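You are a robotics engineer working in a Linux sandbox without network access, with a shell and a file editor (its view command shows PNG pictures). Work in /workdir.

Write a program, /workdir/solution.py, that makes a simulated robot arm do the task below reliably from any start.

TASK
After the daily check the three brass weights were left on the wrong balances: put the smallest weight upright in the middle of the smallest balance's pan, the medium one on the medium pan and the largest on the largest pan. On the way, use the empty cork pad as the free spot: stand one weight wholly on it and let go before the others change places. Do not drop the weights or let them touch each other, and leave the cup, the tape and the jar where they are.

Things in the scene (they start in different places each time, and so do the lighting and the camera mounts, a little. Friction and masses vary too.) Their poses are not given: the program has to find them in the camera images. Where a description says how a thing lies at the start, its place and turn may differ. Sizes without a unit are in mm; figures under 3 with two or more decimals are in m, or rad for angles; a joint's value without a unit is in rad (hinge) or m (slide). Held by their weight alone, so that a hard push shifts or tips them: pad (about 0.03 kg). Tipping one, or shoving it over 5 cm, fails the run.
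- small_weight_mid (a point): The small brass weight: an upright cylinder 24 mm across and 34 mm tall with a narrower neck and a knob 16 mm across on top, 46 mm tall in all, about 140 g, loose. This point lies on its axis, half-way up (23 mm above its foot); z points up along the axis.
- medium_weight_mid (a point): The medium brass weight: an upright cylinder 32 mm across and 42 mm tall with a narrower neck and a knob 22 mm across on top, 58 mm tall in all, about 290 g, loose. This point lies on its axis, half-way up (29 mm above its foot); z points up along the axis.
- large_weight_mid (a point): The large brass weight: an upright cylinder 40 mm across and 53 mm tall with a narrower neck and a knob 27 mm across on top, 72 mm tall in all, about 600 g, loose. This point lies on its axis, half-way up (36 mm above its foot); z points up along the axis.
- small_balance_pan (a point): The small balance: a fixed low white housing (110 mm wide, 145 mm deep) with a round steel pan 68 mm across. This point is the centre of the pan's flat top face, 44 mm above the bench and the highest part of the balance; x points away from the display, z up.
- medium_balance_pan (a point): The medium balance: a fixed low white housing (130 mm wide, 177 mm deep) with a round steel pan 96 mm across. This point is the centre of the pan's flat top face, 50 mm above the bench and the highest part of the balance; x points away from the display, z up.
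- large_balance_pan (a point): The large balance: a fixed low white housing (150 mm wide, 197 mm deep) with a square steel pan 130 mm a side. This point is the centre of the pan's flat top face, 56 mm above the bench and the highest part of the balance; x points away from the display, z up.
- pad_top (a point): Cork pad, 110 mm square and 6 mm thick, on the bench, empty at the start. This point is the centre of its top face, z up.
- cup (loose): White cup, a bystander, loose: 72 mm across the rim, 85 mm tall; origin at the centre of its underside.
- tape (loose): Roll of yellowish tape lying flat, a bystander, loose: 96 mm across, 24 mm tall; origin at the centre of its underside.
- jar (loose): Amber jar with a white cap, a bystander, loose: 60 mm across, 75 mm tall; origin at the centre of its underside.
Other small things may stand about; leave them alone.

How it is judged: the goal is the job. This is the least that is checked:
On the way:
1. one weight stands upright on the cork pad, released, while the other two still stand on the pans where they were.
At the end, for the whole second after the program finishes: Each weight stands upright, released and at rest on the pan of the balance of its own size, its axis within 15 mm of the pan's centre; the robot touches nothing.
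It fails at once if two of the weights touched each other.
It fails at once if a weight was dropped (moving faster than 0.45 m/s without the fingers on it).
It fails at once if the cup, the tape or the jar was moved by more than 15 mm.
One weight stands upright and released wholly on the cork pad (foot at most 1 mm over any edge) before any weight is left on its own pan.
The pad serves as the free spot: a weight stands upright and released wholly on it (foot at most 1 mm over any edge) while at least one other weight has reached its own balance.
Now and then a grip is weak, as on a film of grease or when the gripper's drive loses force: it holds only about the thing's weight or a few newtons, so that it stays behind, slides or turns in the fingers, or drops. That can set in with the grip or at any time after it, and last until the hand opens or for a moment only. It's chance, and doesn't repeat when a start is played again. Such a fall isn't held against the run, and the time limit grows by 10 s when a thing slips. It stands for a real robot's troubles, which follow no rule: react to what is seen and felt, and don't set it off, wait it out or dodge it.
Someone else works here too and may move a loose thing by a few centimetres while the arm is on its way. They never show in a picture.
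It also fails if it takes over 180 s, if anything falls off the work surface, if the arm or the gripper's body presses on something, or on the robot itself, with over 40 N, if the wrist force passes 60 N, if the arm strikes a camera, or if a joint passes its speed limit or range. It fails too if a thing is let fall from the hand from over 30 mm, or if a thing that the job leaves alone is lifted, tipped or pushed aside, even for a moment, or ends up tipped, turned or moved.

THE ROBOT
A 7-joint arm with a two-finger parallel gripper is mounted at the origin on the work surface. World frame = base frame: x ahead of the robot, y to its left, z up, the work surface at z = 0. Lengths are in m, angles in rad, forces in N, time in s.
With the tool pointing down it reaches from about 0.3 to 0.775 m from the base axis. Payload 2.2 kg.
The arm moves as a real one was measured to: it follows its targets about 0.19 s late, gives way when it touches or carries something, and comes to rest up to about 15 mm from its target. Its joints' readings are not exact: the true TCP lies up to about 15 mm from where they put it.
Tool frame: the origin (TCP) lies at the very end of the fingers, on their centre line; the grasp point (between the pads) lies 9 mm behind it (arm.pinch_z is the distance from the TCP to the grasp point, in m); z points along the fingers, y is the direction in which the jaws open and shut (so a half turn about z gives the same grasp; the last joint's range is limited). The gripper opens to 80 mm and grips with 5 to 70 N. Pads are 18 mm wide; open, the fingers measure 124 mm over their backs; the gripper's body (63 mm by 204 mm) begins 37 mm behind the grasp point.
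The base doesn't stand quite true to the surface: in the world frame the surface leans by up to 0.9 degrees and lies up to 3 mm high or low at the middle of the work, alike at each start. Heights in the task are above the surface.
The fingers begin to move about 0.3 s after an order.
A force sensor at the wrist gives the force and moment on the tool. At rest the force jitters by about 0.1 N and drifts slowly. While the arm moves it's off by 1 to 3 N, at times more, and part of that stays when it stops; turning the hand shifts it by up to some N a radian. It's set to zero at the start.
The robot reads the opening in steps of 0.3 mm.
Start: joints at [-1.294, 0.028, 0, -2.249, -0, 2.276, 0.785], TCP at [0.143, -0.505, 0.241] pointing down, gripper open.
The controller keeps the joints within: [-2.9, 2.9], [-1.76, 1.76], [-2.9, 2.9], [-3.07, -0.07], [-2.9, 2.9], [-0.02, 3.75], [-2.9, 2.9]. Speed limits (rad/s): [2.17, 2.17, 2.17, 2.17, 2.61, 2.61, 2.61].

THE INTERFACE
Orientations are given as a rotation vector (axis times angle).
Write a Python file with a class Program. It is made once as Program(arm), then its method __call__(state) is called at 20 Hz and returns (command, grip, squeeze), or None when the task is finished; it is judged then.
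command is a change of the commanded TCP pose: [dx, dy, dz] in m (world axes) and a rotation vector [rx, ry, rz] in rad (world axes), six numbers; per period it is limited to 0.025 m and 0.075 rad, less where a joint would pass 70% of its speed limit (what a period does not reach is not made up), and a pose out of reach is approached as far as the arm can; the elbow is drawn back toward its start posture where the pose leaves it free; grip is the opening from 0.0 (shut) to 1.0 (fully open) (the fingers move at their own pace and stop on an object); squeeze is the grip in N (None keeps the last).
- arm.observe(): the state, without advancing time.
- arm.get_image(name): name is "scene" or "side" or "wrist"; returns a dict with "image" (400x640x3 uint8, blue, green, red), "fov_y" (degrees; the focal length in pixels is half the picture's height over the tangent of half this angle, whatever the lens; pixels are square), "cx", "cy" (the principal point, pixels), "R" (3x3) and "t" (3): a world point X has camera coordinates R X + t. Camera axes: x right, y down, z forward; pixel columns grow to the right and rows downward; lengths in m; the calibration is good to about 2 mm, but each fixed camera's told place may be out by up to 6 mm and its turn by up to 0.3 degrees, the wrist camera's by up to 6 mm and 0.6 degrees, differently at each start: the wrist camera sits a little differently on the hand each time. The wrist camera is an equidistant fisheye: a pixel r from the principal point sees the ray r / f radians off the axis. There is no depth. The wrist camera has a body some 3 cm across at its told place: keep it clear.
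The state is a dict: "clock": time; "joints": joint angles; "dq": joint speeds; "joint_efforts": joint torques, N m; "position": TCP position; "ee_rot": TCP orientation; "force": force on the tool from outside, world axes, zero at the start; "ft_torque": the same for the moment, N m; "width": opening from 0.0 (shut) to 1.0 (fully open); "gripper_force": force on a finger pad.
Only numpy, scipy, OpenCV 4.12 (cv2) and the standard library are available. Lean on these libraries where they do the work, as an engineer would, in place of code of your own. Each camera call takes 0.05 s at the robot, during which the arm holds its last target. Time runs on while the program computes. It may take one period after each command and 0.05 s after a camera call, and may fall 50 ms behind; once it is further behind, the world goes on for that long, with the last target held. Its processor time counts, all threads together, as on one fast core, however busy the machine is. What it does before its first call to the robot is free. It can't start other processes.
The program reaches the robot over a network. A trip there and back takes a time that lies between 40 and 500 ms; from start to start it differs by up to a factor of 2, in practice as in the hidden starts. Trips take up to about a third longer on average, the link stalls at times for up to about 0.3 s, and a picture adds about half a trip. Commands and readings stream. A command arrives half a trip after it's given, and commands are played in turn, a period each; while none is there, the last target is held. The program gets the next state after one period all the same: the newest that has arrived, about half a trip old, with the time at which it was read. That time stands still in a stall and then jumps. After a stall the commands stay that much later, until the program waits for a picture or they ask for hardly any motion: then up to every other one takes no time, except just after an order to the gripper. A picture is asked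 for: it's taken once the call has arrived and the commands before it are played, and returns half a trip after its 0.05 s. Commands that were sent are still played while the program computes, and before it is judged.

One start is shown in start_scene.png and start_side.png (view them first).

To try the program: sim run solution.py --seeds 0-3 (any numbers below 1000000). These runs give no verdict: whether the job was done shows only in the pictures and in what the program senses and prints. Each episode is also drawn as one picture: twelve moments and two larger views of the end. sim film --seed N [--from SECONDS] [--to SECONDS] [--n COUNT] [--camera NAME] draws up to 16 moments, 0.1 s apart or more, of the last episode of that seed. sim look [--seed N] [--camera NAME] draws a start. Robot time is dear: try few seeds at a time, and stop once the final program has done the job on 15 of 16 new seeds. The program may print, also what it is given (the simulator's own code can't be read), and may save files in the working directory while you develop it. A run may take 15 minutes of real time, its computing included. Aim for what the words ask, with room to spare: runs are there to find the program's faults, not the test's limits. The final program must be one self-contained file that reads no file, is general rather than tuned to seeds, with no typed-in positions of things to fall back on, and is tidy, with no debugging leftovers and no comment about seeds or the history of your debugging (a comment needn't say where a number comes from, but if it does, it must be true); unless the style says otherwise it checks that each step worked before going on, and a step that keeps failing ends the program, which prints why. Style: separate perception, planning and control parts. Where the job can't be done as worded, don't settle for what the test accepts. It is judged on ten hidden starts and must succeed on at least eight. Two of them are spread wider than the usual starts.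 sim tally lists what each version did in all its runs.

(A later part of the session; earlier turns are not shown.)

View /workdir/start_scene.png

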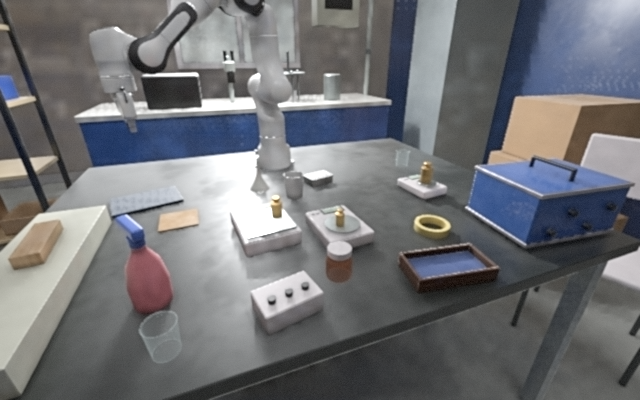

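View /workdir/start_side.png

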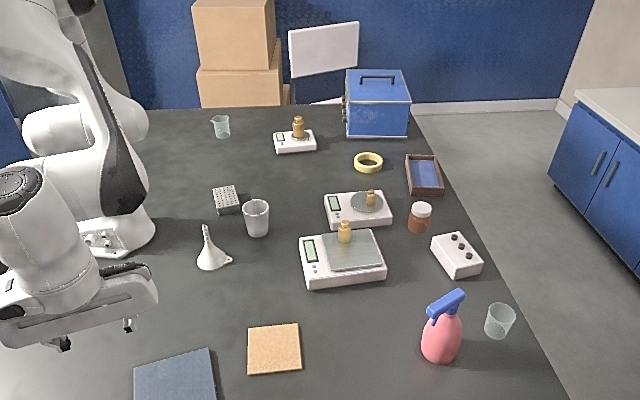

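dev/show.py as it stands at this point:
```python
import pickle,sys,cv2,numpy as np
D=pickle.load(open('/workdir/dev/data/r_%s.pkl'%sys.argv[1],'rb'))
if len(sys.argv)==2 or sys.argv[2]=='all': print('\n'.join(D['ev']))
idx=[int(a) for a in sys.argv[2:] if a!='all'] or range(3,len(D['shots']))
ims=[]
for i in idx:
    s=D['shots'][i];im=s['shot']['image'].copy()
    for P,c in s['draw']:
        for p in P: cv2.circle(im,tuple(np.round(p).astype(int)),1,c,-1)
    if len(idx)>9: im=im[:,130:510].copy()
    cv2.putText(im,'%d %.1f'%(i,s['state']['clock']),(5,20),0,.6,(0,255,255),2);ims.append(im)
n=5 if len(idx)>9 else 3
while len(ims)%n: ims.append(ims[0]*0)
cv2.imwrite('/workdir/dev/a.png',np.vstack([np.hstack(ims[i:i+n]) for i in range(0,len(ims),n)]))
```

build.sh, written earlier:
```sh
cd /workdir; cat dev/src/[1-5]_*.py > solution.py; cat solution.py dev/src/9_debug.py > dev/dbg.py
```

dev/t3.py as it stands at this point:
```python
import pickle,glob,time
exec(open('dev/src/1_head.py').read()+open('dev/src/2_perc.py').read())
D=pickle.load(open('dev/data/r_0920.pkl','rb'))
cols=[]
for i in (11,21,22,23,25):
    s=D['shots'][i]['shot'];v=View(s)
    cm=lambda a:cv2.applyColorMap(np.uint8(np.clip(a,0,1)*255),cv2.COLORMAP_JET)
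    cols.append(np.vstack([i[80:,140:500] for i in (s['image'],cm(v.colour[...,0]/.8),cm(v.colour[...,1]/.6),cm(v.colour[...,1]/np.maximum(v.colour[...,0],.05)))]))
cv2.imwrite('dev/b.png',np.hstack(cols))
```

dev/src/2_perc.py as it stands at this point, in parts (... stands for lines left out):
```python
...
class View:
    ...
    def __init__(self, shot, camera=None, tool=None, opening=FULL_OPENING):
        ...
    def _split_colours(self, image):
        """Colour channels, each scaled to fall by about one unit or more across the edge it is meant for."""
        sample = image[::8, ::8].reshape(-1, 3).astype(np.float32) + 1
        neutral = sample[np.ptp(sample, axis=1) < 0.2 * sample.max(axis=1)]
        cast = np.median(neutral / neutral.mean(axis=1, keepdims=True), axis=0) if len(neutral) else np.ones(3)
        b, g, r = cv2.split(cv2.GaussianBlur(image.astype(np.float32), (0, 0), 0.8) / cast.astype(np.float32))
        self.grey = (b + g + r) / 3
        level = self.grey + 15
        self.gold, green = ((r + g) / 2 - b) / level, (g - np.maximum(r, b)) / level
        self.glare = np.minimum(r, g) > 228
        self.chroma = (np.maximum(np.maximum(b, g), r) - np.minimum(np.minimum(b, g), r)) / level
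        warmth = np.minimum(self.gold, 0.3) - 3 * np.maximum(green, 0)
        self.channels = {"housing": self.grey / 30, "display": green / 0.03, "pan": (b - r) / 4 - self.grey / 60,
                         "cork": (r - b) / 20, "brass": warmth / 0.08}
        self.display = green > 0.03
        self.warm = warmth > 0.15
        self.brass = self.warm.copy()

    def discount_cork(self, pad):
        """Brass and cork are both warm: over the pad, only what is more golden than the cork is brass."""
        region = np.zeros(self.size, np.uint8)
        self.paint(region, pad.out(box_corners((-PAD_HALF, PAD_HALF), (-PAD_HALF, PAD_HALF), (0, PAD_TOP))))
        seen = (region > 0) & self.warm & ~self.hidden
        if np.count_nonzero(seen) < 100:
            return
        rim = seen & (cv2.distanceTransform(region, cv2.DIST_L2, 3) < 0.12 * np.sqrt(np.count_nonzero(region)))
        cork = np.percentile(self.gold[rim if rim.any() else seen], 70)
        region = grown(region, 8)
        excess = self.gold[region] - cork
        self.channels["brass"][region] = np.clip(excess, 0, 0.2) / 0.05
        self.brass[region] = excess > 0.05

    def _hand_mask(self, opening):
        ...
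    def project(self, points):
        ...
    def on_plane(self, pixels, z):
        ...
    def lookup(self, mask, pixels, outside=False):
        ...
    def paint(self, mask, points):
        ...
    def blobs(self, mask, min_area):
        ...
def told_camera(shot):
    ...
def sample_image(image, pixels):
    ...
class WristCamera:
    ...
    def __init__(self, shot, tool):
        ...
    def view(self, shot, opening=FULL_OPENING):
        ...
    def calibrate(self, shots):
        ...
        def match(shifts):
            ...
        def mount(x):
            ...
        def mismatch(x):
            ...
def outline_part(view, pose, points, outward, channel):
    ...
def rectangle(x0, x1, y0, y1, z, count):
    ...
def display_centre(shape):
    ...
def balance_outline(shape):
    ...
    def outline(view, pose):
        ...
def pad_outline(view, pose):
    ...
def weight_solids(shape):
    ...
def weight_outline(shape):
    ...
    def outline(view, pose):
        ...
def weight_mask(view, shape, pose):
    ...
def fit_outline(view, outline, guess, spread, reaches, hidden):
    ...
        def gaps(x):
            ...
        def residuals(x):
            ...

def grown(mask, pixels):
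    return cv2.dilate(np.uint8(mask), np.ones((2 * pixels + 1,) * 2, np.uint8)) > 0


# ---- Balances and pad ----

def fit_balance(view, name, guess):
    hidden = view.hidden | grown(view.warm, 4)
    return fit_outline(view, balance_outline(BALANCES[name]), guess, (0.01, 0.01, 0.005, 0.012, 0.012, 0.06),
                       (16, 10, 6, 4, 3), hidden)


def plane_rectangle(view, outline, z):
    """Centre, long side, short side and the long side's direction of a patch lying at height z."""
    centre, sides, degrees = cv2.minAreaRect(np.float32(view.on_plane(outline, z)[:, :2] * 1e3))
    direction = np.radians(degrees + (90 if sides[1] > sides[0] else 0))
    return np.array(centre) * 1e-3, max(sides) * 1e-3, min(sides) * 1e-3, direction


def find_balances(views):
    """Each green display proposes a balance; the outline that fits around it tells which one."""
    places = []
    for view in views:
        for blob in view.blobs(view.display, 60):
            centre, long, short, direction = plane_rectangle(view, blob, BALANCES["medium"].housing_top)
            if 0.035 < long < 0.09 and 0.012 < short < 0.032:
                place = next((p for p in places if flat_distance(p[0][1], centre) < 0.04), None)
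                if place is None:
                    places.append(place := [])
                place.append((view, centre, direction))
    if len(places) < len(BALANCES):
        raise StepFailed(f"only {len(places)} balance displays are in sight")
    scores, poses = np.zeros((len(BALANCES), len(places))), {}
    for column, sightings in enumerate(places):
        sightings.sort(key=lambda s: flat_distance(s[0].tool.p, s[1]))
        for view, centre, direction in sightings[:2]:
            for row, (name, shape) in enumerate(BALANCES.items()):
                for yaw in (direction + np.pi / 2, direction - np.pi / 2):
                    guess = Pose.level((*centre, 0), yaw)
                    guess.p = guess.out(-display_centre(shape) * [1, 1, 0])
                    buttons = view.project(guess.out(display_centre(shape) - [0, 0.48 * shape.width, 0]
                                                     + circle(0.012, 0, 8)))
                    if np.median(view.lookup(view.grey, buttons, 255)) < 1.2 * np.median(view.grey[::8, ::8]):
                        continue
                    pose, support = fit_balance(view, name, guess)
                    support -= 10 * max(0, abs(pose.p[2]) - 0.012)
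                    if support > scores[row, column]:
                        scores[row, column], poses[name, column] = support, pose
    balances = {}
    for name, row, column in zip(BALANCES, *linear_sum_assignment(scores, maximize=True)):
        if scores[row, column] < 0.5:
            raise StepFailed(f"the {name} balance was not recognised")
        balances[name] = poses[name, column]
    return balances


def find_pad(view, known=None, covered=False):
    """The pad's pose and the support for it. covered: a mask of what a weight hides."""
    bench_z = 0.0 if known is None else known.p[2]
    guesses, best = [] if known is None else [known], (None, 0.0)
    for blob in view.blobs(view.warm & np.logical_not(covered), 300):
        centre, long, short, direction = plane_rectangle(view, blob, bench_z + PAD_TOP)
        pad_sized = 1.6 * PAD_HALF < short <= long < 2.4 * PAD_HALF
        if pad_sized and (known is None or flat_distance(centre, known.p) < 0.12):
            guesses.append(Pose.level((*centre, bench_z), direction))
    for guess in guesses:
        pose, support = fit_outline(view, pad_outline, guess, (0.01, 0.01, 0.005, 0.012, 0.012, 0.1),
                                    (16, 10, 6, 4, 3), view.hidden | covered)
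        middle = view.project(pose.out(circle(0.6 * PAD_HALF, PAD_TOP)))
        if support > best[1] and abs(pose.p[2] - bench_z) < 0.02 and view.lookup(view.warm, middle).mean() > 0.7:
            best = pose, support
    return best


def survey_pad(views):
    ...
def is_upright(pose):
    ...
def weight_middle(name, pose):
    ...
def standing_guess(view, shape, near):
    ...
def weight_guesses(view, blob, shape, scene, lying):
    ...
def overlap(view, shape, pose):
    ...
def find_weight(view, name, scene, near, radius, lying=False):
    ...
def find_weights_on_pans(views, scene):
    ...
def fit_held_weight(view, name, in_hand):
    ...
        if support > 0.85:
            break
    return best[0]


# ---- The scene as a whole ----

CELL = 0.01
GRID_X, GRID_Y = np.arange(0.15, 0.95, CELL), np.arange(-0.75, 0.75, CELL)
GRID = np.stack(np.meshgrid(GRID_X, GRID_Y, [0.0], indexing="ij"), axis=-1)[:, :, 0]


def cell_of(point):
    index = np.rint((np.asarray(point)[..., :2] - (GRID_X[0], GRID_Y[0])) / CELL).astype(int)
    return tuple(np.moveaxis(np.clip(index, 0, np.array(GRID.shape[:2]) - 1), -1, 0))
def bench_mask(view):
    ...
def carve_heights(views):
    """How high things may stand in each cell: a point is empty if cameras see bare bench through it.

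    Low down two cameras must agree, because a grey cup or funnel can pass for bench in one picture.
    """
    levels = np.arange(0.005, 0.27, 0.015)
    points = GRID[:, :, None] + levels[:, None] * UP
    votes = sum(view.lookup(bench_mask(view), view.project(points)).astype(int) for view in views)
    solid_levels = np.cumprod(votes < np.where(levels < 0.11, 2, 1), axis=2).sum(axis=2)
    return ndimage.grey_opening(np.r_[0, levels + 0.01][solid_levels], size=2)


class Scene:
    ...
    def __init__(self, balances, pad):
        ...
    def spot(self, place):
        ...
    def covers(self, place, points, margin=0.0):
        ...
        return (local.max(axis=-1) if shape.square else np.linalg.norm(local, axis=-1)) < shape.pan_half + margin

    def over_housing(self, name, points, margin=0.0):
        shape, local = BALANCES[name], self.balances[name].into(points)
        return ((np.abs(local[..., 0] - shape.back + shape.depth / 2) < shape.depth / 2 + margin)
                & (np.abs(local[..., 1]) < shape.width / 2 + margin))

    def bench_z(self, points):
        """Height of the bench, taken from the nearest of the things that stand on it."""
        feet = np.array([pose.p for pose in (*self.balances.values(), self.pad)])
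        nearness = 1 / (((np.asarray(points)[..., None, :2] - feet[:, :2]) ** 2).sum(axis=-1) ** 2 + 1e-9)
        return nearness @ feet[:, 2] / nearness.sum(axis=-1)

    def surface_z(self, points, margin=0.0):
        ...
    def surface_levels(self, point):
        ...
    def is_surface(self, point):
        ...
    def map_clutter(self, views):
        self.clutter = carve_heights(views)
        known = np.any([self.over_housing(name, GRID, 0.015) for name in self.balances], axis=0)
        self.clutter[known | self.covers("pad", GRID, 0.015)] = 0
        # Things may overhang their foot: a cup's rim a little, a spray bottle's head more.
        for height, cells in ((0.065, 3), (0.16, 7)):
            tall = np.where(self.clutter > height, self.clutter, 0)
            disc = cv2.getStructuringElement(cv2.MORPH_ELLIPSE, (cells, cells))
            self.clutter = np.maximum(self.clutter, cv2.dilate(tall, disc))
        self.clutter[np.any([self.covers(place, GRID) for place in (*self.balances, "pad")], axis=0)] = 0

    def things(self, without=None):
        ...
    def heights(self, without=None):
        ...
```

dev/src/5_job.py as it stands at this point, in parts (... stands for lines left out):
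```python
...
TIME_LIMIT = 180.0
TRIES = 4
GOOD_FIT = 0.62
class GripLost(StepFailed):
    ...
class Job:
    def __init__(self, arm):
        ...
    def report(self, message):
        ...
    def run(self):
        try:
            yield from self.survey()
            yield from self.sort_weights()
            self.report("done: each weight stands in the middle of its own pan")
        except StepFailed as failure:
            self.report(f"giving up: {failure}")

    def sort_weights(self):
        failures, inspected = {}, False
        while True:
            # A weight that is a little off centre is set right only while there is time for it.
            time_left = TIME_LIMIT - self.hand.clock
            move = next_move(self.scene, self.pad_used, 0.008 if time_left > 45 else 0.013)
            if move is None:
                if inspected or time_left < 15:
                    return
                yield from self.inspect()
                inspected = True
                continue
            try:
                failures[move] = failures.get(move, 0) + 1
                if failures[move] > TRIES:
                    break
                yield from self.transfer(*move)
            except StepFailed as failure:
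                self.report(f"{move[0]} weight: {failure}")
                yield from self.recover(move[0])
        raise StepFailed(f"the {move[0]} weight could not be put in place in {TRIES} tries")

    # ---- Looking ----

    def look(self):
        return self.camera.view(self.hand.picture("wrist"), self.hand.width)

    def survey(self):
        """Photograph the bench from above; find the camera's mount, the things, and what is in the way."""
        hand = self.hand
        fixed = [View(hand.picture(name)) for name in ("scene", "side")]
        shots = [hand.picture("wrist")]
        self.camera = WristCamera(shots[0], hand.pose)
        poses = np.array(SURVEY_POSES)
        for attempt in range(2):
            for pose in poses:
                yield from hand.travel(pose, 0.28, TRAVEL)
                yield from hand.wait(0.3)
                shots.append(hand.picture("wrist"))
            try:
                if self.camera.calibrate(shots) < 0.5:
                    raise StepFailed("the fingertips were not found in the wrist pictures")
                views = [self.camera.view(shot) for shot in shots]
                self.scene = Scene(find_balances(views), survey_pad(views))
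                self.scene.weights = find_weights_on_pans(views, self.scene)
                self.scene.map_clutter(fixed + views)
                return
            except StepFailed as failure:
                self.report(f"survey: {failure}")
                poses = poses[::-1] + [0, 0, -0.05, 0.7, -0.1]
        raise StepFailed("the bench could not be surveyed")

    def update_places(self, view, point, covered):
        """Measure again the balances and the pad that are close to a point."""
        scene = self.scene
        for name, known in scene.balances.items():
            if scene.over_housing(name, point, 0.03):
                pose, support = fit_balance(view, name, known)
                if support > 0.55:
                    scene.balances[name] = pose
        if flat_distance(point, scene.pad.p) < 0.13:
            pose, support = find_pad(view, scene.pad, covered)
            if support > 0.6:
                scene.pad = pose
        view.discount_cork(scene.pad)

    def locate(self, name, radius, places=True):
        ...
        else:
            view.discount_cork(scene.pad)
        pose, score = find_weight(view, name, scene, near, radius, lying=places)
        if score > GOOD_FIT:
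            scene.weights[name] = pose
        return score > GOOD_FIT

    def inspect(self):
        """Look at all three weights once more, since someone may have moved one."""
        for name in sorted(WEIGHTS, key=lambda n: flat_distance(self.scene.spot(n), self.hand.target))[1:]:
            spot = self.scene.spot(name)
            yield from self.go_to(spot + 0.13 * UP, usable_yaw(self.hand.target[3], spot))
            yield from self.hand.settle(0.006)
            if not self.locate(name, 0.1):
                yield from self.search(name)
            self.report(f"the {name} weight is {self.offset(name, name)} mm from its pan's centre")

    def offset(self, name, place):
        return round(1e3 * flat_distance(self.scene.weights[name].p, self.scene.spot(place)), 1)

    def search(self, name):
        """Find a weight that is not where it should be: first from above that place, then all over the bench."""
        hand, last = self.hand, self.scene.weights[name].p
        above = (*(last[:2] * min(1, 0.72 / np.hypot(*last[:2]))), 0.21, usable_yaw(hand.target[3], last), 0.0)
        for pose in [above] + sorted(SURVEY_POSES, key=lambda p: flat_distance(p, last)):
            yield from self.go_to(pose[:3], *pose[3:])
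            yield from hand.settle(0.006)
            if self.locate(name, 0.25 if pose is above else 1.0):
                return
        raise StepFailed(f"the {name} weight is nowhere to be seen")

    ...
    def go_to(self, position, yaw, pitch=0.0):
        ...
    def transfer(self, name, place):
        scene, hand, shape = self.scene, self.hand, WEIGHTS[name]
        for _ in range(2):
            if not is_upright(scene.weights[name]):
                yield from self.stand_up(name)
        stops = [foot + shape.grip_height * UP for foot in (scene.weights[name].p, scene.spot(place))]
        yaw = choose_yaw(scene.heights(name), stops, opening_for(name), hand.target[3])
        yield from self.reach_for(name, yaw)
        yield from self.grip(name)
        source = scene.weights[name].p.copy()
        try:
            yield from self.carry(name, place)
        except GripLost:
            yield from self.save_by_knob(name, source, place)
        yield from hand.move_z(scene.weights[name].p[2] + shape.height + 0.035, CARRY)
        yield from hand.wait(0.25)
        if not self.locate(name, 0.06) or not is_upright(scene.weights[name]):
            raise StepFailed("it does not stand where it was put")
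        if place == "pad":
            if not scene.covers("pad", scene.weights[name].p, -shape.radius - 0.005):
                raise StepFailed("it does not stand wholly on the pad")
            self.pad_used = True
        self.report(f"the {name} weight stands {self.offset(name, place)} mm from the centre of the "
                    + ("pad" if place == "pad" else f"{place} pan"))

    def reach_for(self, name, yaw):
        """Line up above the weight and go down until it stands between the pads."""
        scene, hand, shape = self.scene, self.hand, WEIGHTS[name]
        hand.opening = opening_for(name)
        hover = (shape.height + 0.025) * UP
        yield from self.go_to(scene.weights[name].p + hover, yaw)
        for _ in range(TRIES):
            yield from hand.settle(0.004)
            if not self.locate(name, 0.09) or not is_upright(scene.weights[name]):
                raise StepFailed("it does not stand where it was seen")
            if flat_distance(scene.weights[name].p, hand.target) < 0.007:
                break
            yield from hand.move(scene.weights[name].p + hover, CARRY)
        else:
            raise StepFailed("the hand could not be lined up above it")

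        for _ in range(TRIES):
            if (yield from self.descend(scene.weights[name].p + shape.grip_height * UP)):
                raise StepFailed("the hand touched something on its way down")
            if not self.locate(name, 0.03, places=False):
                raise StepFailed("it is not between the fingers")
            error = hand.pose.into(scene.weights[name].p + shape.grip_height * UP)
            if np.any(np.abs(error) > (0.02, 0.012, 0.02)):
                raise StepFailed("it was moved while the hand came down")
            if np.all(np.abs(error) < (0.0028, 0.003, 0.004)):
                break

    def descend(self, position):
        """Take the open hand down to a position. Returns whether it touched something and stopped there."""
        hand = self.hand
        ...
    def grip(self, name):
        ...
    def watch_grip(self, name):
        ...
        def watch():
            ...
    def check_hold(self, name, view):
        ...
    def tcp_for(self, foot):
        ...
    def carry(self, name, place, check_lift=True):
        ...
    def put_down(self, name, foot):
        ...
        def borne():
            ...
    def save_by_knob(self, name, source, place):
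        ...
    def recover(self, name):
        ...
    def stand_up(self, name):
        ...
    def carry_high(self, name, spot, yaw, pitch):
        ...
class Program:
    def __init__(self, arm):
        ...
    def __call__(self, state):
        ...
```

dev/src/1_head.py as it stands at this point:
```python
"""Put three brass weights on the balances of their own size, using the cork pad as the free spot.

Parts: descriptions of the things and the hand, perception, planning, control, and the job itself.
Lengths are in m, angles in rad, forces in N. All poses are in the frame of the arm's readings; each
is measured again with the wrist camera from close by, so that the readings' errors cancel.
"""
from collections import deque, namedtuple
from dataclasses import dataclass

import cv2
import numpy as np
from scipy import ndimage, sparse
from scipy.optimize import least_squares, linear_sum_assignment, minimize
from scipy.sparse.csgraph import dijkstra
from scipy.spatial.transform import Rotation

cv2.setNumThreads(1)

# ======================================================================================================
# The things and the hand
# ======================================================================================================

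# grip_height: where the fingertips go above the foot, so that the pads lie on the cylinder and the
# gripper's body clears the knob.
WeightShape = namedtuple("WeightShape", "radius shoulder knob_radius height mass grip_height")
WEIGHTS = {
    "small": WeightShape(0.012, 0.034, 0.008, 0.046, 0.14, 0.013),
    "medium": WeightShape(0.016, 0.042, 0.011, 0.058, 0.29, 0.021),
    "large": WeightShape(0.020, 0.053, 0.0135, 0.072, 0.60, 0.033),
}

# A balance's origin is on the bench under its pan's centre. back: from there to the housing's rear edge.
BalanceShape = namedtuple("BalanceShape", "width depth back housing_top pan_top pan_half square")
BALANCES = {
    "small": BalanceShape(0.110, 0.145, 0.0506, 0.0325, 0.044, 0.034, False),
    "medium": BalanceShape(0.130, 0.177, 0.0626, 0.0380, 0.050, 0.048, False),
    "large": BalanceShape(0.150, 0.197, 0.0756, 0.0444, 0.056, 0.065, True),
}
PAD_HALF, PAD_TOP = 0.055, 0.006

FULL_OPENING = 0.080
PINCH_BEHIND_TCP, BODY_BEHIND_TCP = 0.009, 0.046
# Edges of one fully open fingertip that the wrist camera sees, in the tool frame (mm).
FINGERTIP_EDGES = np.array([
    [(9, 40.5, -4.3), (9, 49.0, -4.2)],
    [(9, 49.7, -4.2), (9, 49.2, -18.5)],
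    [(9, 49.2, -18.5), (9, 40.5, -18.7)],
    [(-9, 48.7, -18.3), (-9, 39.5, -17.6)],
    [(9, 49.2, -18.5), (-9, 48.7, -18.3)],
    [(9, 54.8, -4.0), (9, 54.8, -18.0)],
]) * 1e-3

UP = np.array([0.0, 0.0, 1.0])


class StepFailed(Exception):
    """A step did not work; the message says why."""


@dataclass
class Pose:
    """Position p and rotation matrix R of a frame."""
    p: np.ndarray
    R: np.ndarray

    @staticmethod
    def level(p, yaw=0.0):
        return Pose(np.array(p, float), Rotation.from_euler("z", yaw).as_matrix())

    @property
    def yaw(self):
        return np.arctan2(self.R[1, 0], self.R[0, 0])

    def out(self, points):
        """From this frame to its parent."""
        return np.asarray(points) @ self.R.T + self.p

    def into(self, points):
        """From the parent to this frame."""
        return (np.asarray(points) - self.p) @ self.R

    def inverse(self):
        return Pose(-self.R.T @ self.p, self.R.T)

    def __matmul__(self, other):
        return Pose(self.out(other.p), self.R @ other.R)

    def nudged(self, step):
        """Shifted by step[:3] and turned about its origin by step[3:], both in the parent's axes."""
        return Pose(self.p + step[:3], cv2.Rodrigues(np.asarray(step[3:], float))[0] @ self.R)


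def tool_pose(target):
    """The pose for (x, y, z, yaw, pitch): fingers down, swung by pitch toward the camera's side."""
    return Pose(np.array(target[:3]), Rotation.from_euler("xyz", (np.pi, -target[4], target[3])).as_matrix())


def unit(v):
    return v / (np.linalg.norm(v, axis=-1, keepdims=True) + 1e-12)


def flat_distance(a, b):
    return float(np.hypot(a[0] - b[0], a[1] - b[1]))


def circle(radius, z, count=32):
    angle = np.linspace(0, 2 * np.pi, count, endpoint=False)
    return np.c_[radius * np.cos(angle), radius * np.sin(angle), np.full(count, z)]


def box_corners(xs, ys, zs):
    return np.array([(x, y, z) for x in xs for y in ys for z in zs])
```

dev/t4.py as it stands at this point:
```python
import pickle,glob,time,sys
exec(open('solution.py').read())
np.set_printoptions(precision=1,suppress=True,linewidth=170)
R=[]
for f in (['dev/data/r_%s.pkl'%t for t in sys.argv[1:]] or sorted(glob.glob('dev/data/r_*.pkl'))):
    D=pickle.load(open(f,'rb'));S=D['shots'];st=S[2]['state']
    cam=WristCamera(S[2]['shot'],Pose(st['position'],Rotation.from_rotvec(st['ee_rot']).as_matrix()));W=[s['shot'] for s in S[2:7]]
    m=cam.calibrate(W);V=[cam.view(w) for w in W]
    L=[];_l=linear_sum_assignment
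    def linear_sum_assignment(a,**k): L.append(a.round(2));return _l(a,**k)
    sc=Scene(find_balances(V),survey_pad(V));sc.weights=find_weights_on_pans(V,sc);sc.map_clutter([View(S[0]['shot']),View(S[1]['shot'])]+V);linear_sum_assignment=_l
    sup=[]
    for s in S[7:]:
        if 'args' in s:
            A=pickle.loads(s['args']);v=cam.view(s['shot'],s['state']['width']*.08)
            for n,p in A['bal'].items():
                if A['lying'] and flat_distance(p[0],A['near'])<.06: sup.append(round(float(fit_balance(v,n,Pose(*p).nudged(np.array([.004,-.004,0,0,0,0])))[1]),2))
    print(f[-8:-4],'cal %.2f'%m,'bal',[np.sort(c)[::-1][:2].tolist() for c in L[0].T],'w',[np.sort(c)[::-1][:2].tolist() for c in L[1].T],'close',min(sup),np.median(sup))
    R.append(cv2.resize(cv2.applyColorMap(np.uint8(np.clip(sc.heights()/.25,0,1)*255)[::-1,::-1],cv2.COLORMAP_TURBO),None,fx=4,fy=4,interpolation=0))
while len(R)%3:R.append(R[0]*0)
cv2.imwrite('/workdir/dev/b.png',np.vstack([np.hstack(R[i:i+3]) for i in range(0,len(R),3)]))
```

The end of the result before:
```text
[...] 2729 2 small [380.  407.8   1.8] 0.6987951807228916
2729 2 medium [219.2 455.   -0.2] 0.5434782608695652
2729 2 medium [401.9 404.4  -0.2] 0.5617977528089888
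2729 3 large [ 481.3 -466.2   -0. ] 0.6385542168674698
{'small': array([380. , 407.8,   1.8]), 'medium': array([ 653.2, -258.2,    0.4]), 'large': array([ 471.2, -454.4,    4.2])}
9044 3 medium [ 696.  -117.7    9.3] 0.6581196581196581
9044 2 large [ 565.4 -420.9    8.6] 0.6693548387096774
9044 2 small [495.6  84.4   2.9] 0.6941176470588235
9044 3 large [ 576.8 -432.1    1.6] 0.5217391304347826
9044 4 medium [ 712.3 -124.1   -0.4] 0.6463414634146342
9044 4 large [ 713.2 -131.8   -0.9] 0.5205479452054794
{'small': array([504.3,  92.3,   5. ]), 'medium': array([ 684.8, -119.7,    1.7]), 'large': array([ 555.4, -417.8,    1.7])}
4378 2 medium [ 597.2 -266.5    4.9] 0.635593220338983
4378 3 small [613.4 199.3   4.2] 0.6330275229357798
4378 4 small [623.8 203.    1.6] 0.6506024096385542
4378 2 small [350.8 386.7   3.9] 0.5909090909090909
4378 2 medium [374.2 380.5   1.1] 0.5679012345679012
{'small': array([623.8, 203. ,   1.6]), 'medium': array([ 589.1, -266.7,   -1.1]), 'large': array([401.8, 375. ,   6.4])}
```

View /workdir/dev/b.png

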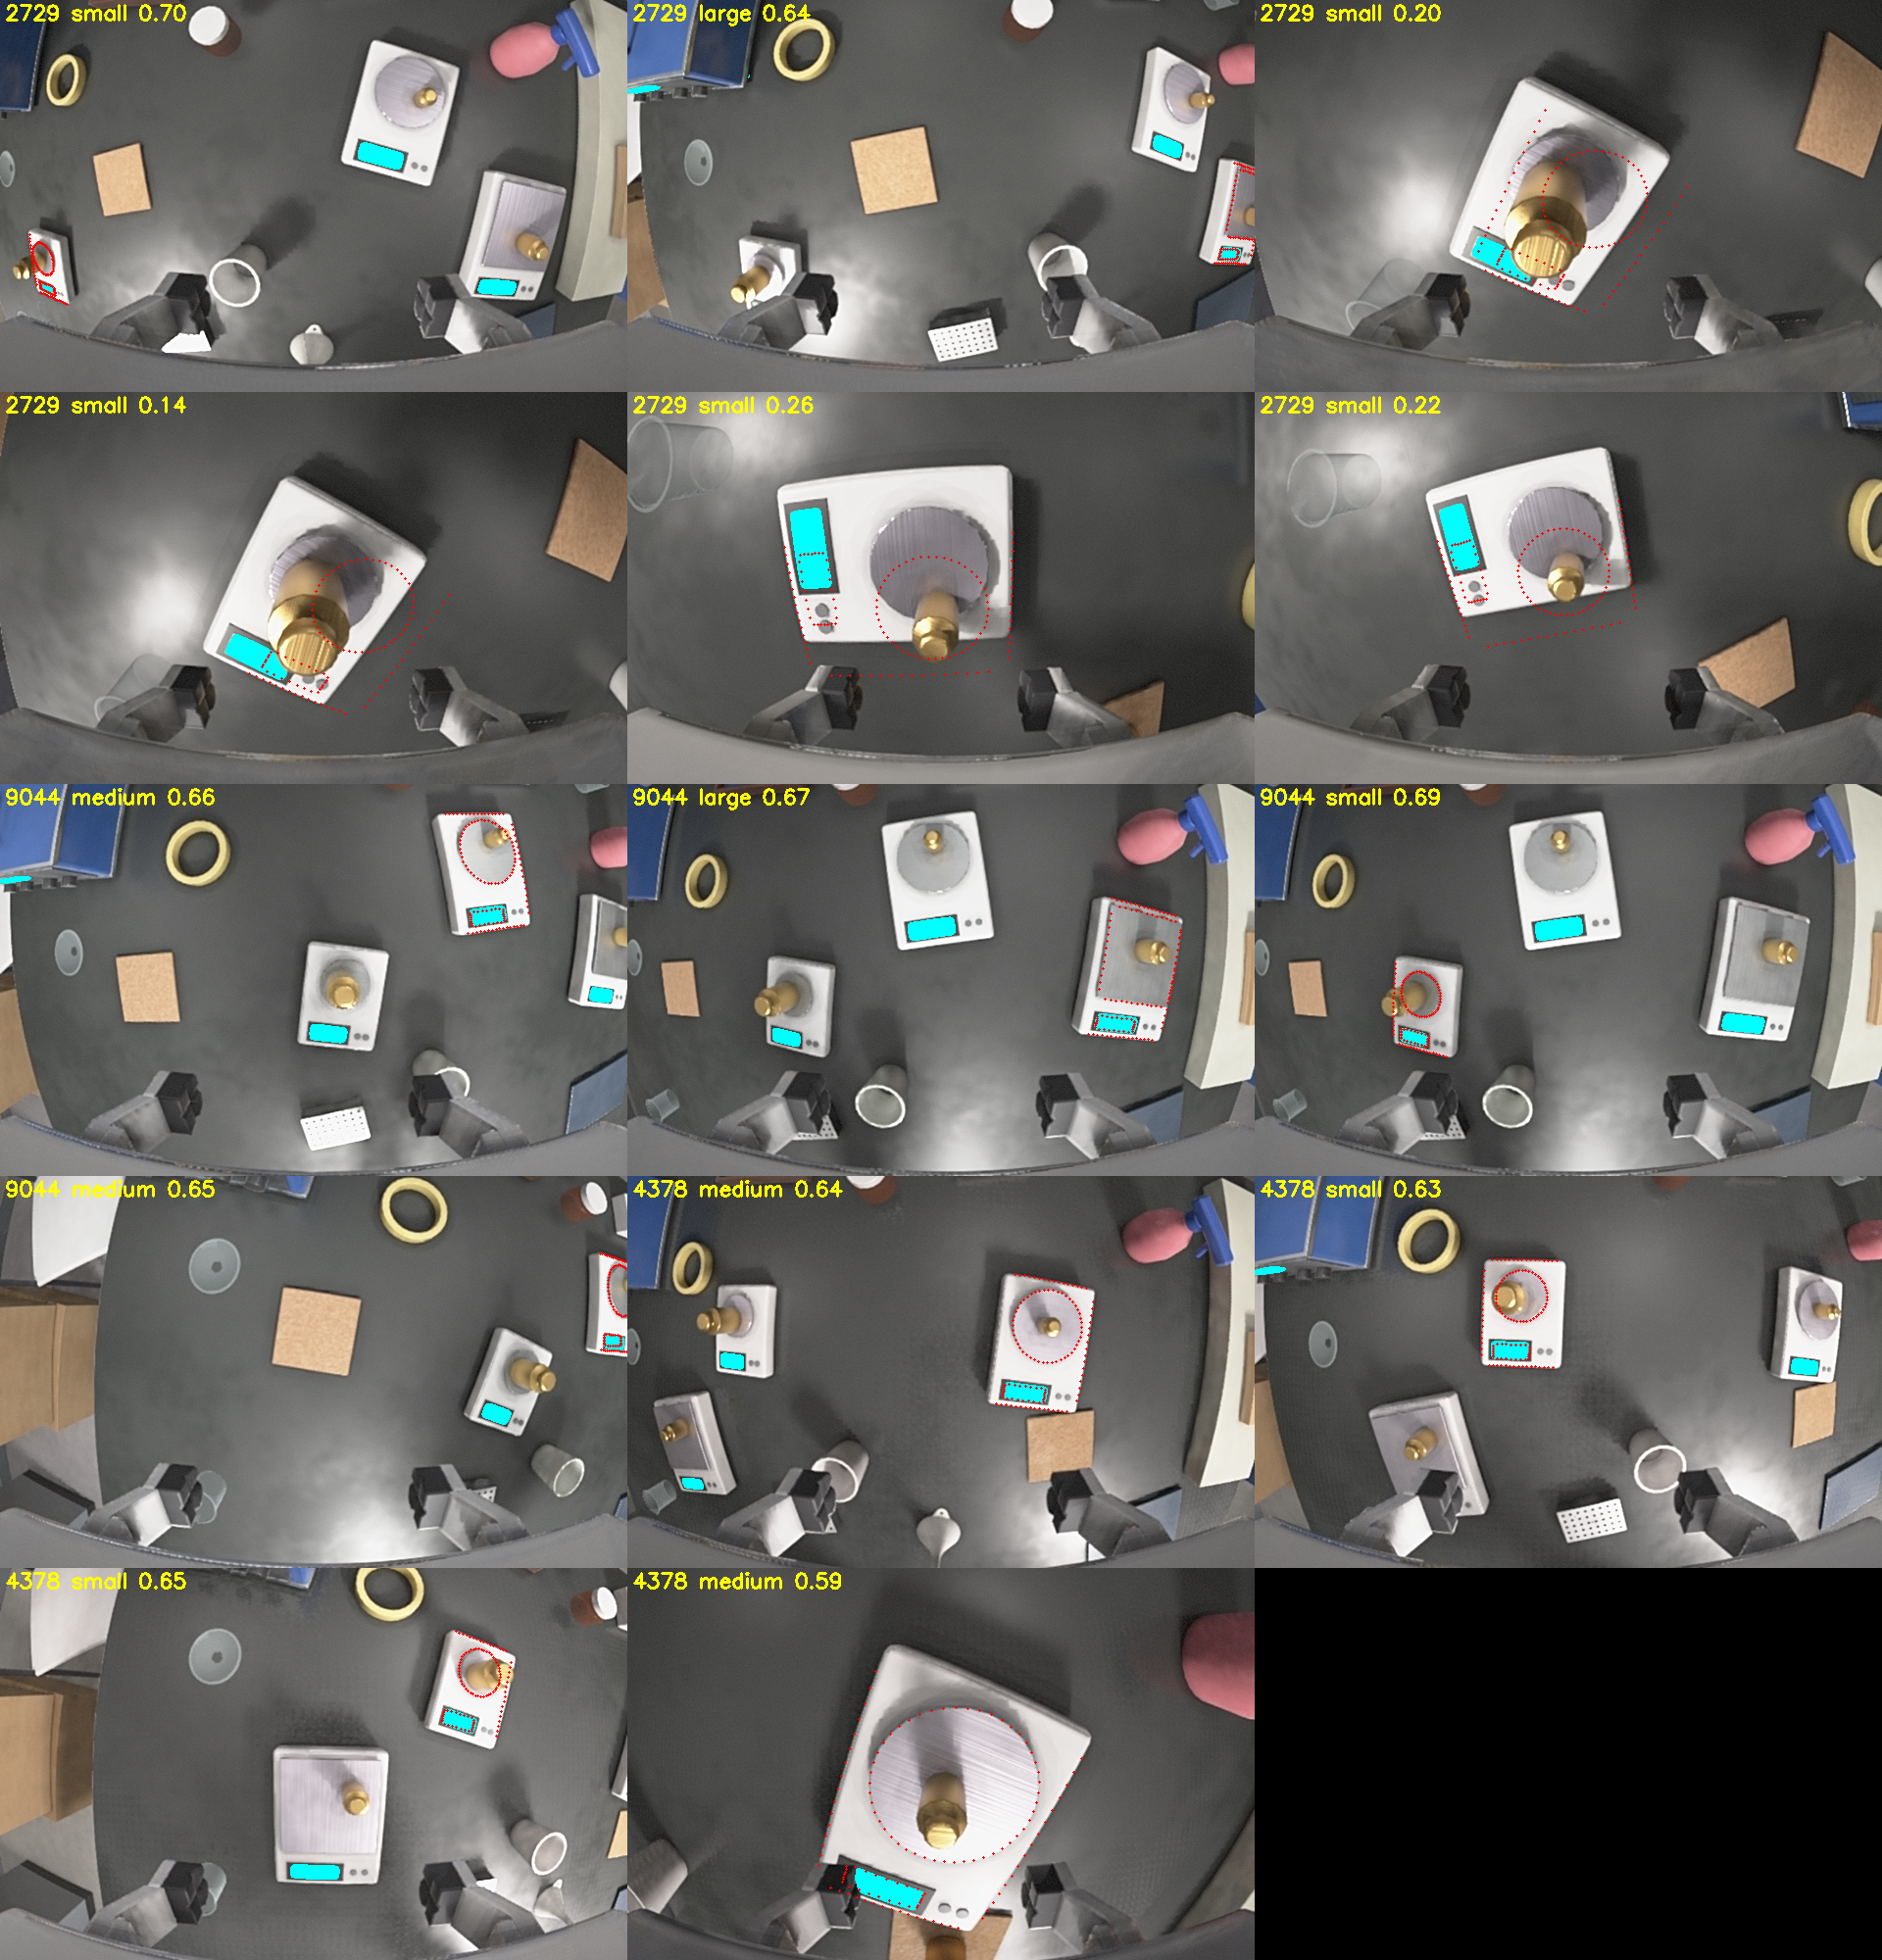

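```bash
cd /workdir; for t in 0920 9167 8090 3886 2729 4378 9044; do echo $t $(python3 dev/show.py $t | grep " bal " | awk '{print $NF}'); done; python3 dev/show.py 2729 3 4 5 6 7 8
```

View /workdir/dev/a.png

```text
0920 0.88 0.88 0.91 1.0 0.97 0.9 0.92 0.92 0.9 0.95 0.89 0.89 0.88
9167 0.63 0.63 0.57 0.58 0.61 0.63 0.69 0.75 0.7 0.67 0.66 0.64 0.47
8090 0.73 0.74 0.86 0.89 0.93 0.79 0.88 0.89 0.9 0.82 0.92 0.89 0.77
3886 0.67 0.67 0.78 0.79 0.86 0.8 0.83 0.82 0.96 0.85 0.96 0.92 0.91 0.97
2729 0.22 0.22 0.82 0.33 0.28 0.76 0.83 0.85 0.82 0.88 0.81 0.84 0.28
4378 0.76 0.81 0.91 0.94 0.92 0.78 0.83 0.85 0.93 0.86 0.86 0.86 0.73 0.85
9044 0.61 0.62 0.62 0.59 0.62 0.6 0.63 0.6 0.57 0.64 0.66 0.61 0.61
```

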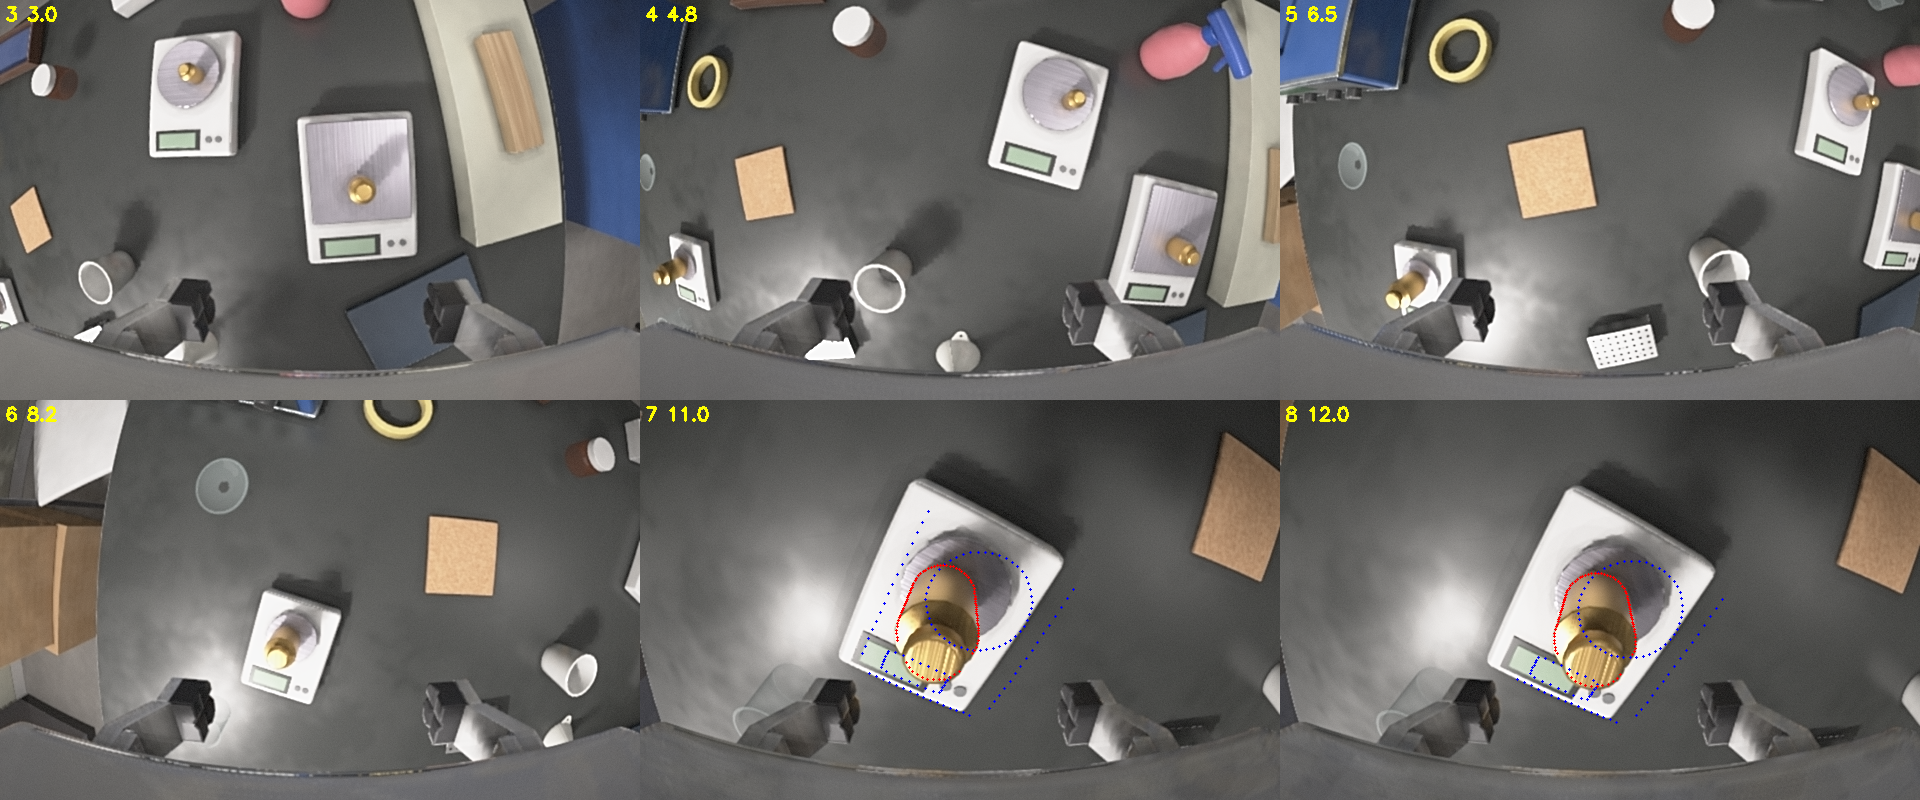

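```bash
cd /workdir; python3 - <<'E'
s=open('dev/src/2_perc.py').read()
s=s.replace('''        self.gold, green = ((r + g) / 2 - b) / level, (g - np.maximum(r, b)) / level
''','''        self.gold, self.green = ((r + g) / 2 - b) / level, (g - np.maximum(r, b)) / level
        self.tint = np.dstack([b - r, 1.15 * (2 * g - r - b) / 2]) / level[..., None]
'''.replace("1.15 * (2 * g - r - b) / 2","g - (r + b) / 2"))
s=s.replace("np.maximum(green, 0)","np.maximum(self.green, 0)")
s=s.replace('''"display": green / 0.03, "pan": (b - r) / 4 - self.grey / 60,
''','''"display": self.green / 0.03 + self.grey / 120,
''').replace("        self.display = green > 0.03\n","")
s=s.replace('''    def discount_cork(''','''    def learn_pan_tint(self, pan, housing):
        """Steel differs from white plastic by a faint tint, which unlike brightness is not changed by shadows.

        pan, housing: points on each.
        """
        tints = []
        for points in (pan, housing):
            pixels = self.project(points)
            pixels = pixels[~self.lookup(self.hidden | self.warm, pixels, True)]
            tints.append(np.median(sample_image(self.tint, pixels[None])[0], axis=0) if len(pixels) else np.zeros(2))
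        contrast = tints[0] - tints[1]
        scale = 3 * contrast / max(np.linalg.norm(contrast), 0.025) ** 2
        self.channels["pan"] = self.tint[..., 0] * scale[0] + self.tint[..., 1] * scale[1] - self.grey / 90

    def discount_cork(''')
a=s.index("def fit_balance");b=s.index("def plane_rectangle")
s=s[:a]+'''def fit_balance(view, name, guess):
    shape = BALANCES[name]
    strip = box_corners(-shape.pan_half - np.array([0.008, 0.014]), np.linspace(-0.4, 0.4, 12) * shape.width,
                        (shape.housing_top,))
    view.learn_pan_tint(guess.out(np.vstack([circle(k * shape.pan_half, shape.pan_top) for k in (0.6, 0.8)])),
                        guess.out(strip))
    return fit_outline(view, balance_outline(shape), guess, (0.01, 0.01, 0.005, 0.012, 0.012, 0.06),
                       (16, 10, 6, 4, 3), view.hidden | grown(view.warm, 4))


def refind_balance(view, name, known):
    """The balance's pose in this view, though the known one may be a few cm out; None if it is not recognised."""
    best = None, 0.58
    for shift in np.vstack([np.zeros(3), circle(0.015, 0, 6), circle(0.032, 0, 12)]):
        pose, support = fit_balance(view, name, Pose.level(known.p + shift, known.yaw))
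        if support > best[1]:
            best = pose, support
        if support > 0.68:
            break
    return best[0]


'''+s[b:]
a=s.index("def find_balances");b=s.index("def find_pad")
s=s[:a]+'''def find_displays(views):
    """Green rectangles of a display's size: for each, its sightings (view, centre, direction), nearest first."""
    sightings = []
    for view in views:
        # Glare can wash a display out, so its green is measured against its surroundings at several levels.
        green = cv2.GaussianBlur(view.green, (0, 0), 1.0)
        green -= np.maximum(cv2.morphologyEx(green, cv2.MORPH_OPEN, np.ones((41, 41), np.uint8)), -0.01)
        for level in (0.045, 0.028, 0.016):
            for blob in view.blobs(green > level, 60):
                centre, long, short, direction = plane_rectangle(view, blob, BALANCES["medium"].housing_top)
                if 0.035 < long < 0.085 and 0.012 < short < 0.032 and np.hypot(*centre) < 0.85:
                    sightings.append((view, centre, direction))
    displays = []
    for sighting in sorted(sightings, key=lambda s: flat_distance(s[0].tool.p, s[1])):
        same = next((d for d in displays if flat_distance(d[0][1], sighting[1]) < 0.07), None)
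        if same is None:
            displays.append([sighting])
        elif all(view is not sighting[0] for view, _, _ in same):
            same.append(sighting)
    return displays


def balance_guesses(view, shape, centre, direction):
    """The poses of a balance with this display for which its housing would be white."""
    for yaw in (direction + np.pi / 2, direction - np.pi / 2):
        guess = Pose.level((*centre, 0), yaw)
        guess.p = guess.out(-display_centre(shape) * [1, 1, 0])
        top = box_corners(display_centre(shape)[0] + np.array([0.025, 0.04]), np.linspace(-0.04, 0.04, 5),
                          (shape.housing_top,))
        if np.median(view.lookup(view.grey, view.project(guess.out(top)), 0)) > 1.2 * np.median(view.grey[::8, ::8]):
            yield guess


def find_balances(views):
    """Each display proposes a balance; the outline that fits around it tells which one."""
    displays = find_displays(views)
    if len(displays) < len(BALANCES):
        raise StepFailed(f"only {len(displays)} balance displays are in sight")
    scores, poses = np.zeros((len(BALANCES), len(displays))), {}
    for column, sightings in enumerate(displays):
        for view, centre, direction in sightings[:2]:
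            for row, (name, shape) in enumerate(BALANCES.items()):
                for guess in balance_guesses(view, shape, centre, direction):
                    pose, support = fit_balance(view, name, guess)
                    score = support - 10 * max(0, abs(pose.p[2]) - 0.012) - 0.2 * flat_distance(view.tool.p, pose.p)
                    if score > scores[row, column]:
                        scores[row, column], poses[name, column] = score, pose
    balances = {}
    for name, row, column in zip(BALANCES, *linear_sum_assignment(scores, maximize=True)):
        if scores[row, column] > 0.5:
            pose = poses[name, column]
            balances[name] = refind_balance(min(views, key=lambda v: flat_distance(v.tool.p, pose.p)), name, pose)
        if balances.get(name) is None or sum(flat_distance(p.p, balances[name].p) < 0.1 for p in balances.values()) > 1:
            raise StepFailed(f"the {name} balance was not recognised")
    return balances


'''+s[b:]
s=s.replace('''        for height, cells in ((0.065, 3), (0.16, 7)):''','''        self.clutter[self.clutter > 0.16] = TALLEST
        for height, cells in ((0.065, 3), (0.16, 7)):''').replace("a spray bottle's head more.","a spray bottle's head more (and its top is unsure).")
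s=s.replace("np.arange(0.005, 0.27, 0.015)","np.arange(0.005, 0.18, 0.015)").replace("CELL = 0.01\n","CELL, TALLEST = 0.01, 0.27\n")
open('dev/src/2_perc.py','w').write(s)

s=open('dev/src/5_job.py').read()
a=s.index("    def update_places");b=s.index("    def inspect")
s=s[:a]+'''    def measure_place(self, view, place, covered):
        """Measure a balance or the pad again in this view. Returns whether it was recognised."""
        scene = self.scene
        if place == "pad":
            pose, support = find_pad(view, scene.pad, covered)
            if support > 0.6:
                scene.pad = pose
            return support > 0.6
        pose = refind_balance(view, place, scene.balances[place])
        scene.balances[place] = pose or scene.balances[place]
        return pose is not None

    def locate(self, name, radius, place=None, between_fingers=False):
        """Find the weight in a new picture, within radius of where it was. Returns whether it was found.

        What it stands on is measured in the same picture; if a place is named, that has to succeed too.
        """
        view, scene = self.look(), self.scene
        near = scene.weights[name].p.copy()
        if not between_fingers:
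            covered = grown(weight_mask(view, WEIGHTS[name], scene.weights[name]), 8)
            measured = [p for p in scene.places_near(near) if self.measure_place(view, p, covered)]
            if place is not None and place not in measured:
                return False
            near[2] = scene.surface_z(near)
        view.discount_cork(scene.pad)
        pose, score = find_weight(view, name, scene, near, radius, lying=not between_fingers)
        if score > GOOD_FIT:
            scene.weights[name] = pose
        return score > GOOD_FIT

    def check_standing(self, name, place):
        """Look from above at the weight and its place together; from further off if the first look fails."""
        spot = self.scene.spot(place)
        for shift, turn in (((0, 0, WEIGHTS[name].height + 0.04), 0), ((-0.03, 0, 0.17), 0.8)):
            yaw = self.hand.target[3]
            yield from self.go_to(spot + shift, usable_yaw(yaw + turn * np.sign(heading(spot) + 0.7 - yaw), spot))
            yield from self.hand.settle(0.012)
            if self.locate(name, 0.09, place) and is_upright(self.scene.weights[name]):
                self.report(f"the {name} weight stands {1e3 * flat_distance(self.scene.weights[name].p, self.scene.spot(place)):.1f}"
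                            f" mm from the centre of the {place if place == 'pad' else place + ' pan'}")
                return
        self.unconfirmed.add(name)
        raise StepFailed("it was not seen standing in its place")

'''+s[b:]
a=s.index("    def inspect");b=s.index("    def search")
s=s[:a]+s[b:]
s=s.replace("self.locate(name, 0.03, places=False)","self.locate(name, 0.03, between_fingers=True)")
a=s.index("        yield from hand.move_z(scene.weights[name].p[2] + shape.height + 0.035");b=s.index("    def reach_for")
s=s[:a]+'''        yield from hand.move_z(scene.weights[name].p[2] + shape.height + 0.02, CARRY)
        yield from self.check_standing(name, place)
        if place == "pad":
            if not scene.covers("pad", scene.weights[name].p, -shape.radius - 0.005):
                raise StepFailed("it does not stand wholly on the pad")
            self.pad_used = True

'''+s[b:]
s=s.replace("        self.unconfirmed.add(name)\n","")
s=s.replace('''                self.report(f"the {name} weight stands {1e3 * flat_distance(self.scene.weights[name].p, self.scene.spot(place)):.1f}"
                            f" mm from the centre of the {place if place == 'pad' else place + ' pan'}")
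''','''                offset = flat_distance(self.scene.weights[name].p, self.scene.spot(place))
                where = "the pad" if place == "pad" else "its pan"
                self.report(f"the {name} weight stands {1e3 * offset:.1f} mm from the centre of {where}")
''')
a=s.index("    def sort_weights");b=s.index("    # ---- Looking")
s=s[:a]+'''    def sort_weights(self):
        """Move weights until all are home, then look at each once more, since someone may have moved one."""
        tries, confirmed = Counter(), set()
        while True:
            # A weight that is a little off centre is set right only while there is time for it.
            time_left = TIME_LIMIT - self.hand.clock
            move = next_move(self.scene, self.pad_used, 0.008 if time_left > 40 else 0.013)
            unconfirmed = [name for name in WEIGHTS if name not in confirmed]
            if move is None and (not unconfirmed or time_left < 8):
                return
            name = move[0] if move else min(unconfirmed, key=lambda n: flat_distance(self.scene.spot(n), self.hand.target))
            step = move or (name, "check")
            tries[step] += 1
            if tries[step] > TRIES:
                raise StepFailed(f"the {name} weight was not seen in its place after {TRIES} tries")
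            try:
                if move:
                    confirmed.clear()
                    yield from self.transfer(*move)
                else:
                    yield from self.check_standing(name, name)
                confirmed.add(name)
            except StepFailed as failure:
                self.report(f"{name} weight: {failure}")
                yield from self.recover(name)

'''+s[b:]
s=s.replace('''        for _ in range(TRIES):
            yield from hand.move(self.tcp_for(scene.spot(place) + FOOT_CLEARANCE * UP), NEAR)
            yield from hand.settle(0.005)
            view = self.look()
            self.update_places(view, scene.spot(place), grown(weight_mask(view, WEIGHTS[name], view.tool @ self.in_hand), 12))
            self.check_hold(name, view)
            if flat_distance(self.tcp_for(scene.spot(place)), hand.target) < 0.012:
                break
''','''        clearance = FOOT_CLEARANCE
        for _ in range(TRIES):
            yield from hand.move(self.tcp_for(scene.spot(place) + clearance * UP), NEAR)
            yield from hand.settle(0.005)
            view = self.look()
            seen = self.measure_place(view, place, grown(weight_mask(view, WEIGHTS[name], view.tool @ self.in_hand), 12))
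            view.discount_cork(scene.pad)
            self.check_hold(name, view)
            if not seen:
                clearance += 0.025
            elif flat_distance(self.tcp_for(scene.spot(place)), hand.target) < 0.012:
                break
        else:
            raise StepFailed("its place was not recognised from above")
''')
s=s.replace("poses = poses[::-1] + [0, 0, -0.05, 0.7, -0.1]","poses = poses[::-1] * [1, 0.75, 1, 1, 0] + [-0.03, 0, 0, 0.5, 0]")
open('dev/src/5_job.py','w').write(s)
s=open('dev/src/2_perc.py').read()
s=s.replace('''    def bench_z(''','''    def places_near(self, point):
        return ([name for name in self.balances if self.over_housing(name, point, 0.015)]
                + ["pad"] * bool(self.covers("pad", point, 0.06)))

    def bench_z(''')
open('dev/src/2_perc.py','w').write(s)
s=open('dev/src/1_head.py').read().replace("import deque,","import Counter, deque,");open('dev/src/1_head.py','w').write(s)
s=open('dev/t4.py').read()
s=s.replace("sup.append(round(float(fit_balance(v,n,Pose(*p).nudged(np.array([.004,-.004,0,0,0,0])))[1]),2))","""
                    r0=refind_balance(v,n,Pose(*p));sup.append(round(float(fit_balance(v,n,r0)[1]),2) if r0 else 0)
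                    sh=np.random.randn(3)*[1,1,.1];r1=refind_balance(v,n,Pose(p[0]+unit(sh)*np.random.uniform(.005,.035),p[1]));E.append(np.linalg.norm(r1.out(.05*UP)-r0.out(.05*UP))*1e3 if r1 and r0 else 99)""").replace("    sup=[]","    sup=[];E=[];print('t',time.time()-t0)").replace("np.median(sup))","np.median(sup),'\\n',np.array(E))").replace("    m=cam.cal","    t0=time.time();m=cam.cal")
open('dev/t4.py','w').write(s)
E
sh dev/build.sh; python3 dev/t4.py
```

```text
t 4.171610593795776
0920 cal 0.82 bal [[0.65, 0.46], [0.95, 0.4], [0.98, 0.52], [0.26, 0.26], [0.14, 0.05]] w [[0.95, 0.73], [0.84, 0.48], [0.88, 0.72]] close 0.86 0.89 
 [0.2 1.  0.  0.1 0.3 0.  0.3 0.3 0.5 0.3]
t 3.469923496246338
2729 cal 0.80 bal [[0.89, 0.46], [0.96, 0.41], [0.88, 0.52], [0.0, 0.0], [0.11, 0.04]] w [[0.89, 0.81], [0.86, 0.43], [0.92, 0.71]] close 0.82 0.89 
 [ 0.2  0.2  0.1 99.   0.   0.   0.4  0.1  0.2  0.1]
t 3.751138925552368
3886 cal 0.83 bal [[0.99, 0.61], [0.98, 0.56], [0.98, 0.42], [0.0, 0.0], [0.0, 0.0], [0.12, 0.07]] w [[0.91, 0.76], [0.88, 0.46], [0.94, 0.72]] close 0.86 0.92 
 [0.2 0.  0.4 0.5 0.2 0.1 0.2 0.1 0.2 0.1 0.1]
t 3.6961896419525146
4378 cal 0.86 bal [[0.75, 0.38], [0.86, 0.45], [0.99, 0.56], [0.0, 0.0], [0.0, 0.0], [0.0, 0.0]] w [[0.93, 0.73], [0.84, 0.44], [0.92, 0.73]] close 0.81 0.89 
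 [0.1 0.3 0.1 0.3 0.2 0.1 0.2 0.3 0.1 0.6 0.2]
t 4.008267879486084
8090 cal 0.84 bal [[0.98, 0.46], [0.83, 0.36], [0.95, 0.54], [0.0, 0.0], [0.12, 0.05], [0.0, 0.0], [0.0, 0.0], [0.0, 0.0], [0.0, 0.0], [0.21, 0.12]] w [[0.94, 0.73], [0.9, 0.51], [0.95, 0.71]] close 0.81 0.96 
 [1.  0.5 0.2 0.1 1.2 0.  0.2 0.1 0.1 0.2]
t 3.7457480430603027
9044 cal 0.83 bal [[0.81, 0.48], [0.76, 0.4], [0.81, 0.4], [0.0, 0.0], [0.16, 0.0], [0.0, 0.0], [0.0, 0.0], [0.0, 0.0], [0.0, 0.0]] w [[0.95, 0.73], [0.92, 0.55], [0.96, 0.69]] close 0.74 0.79 
 [0.6 0.3 0.1 0.1 0.7 0.2 0.2 0.  0.3 0.3]
t 3.276123523712158
9167 cal 0.86 bal [[0.84, 0.47], [0.85, 0.47], [0.74, 0.3], [0.07, 0.0], [0.07, 0.0]] w [[0.92, 0.71], [0.93, 0.49], [0.96, 0.67]] close 0.74 0.76 
 [0.5 0.4 0.1 0.1 0.4 0.1 0.3 0.1 0.1 1. ]
```

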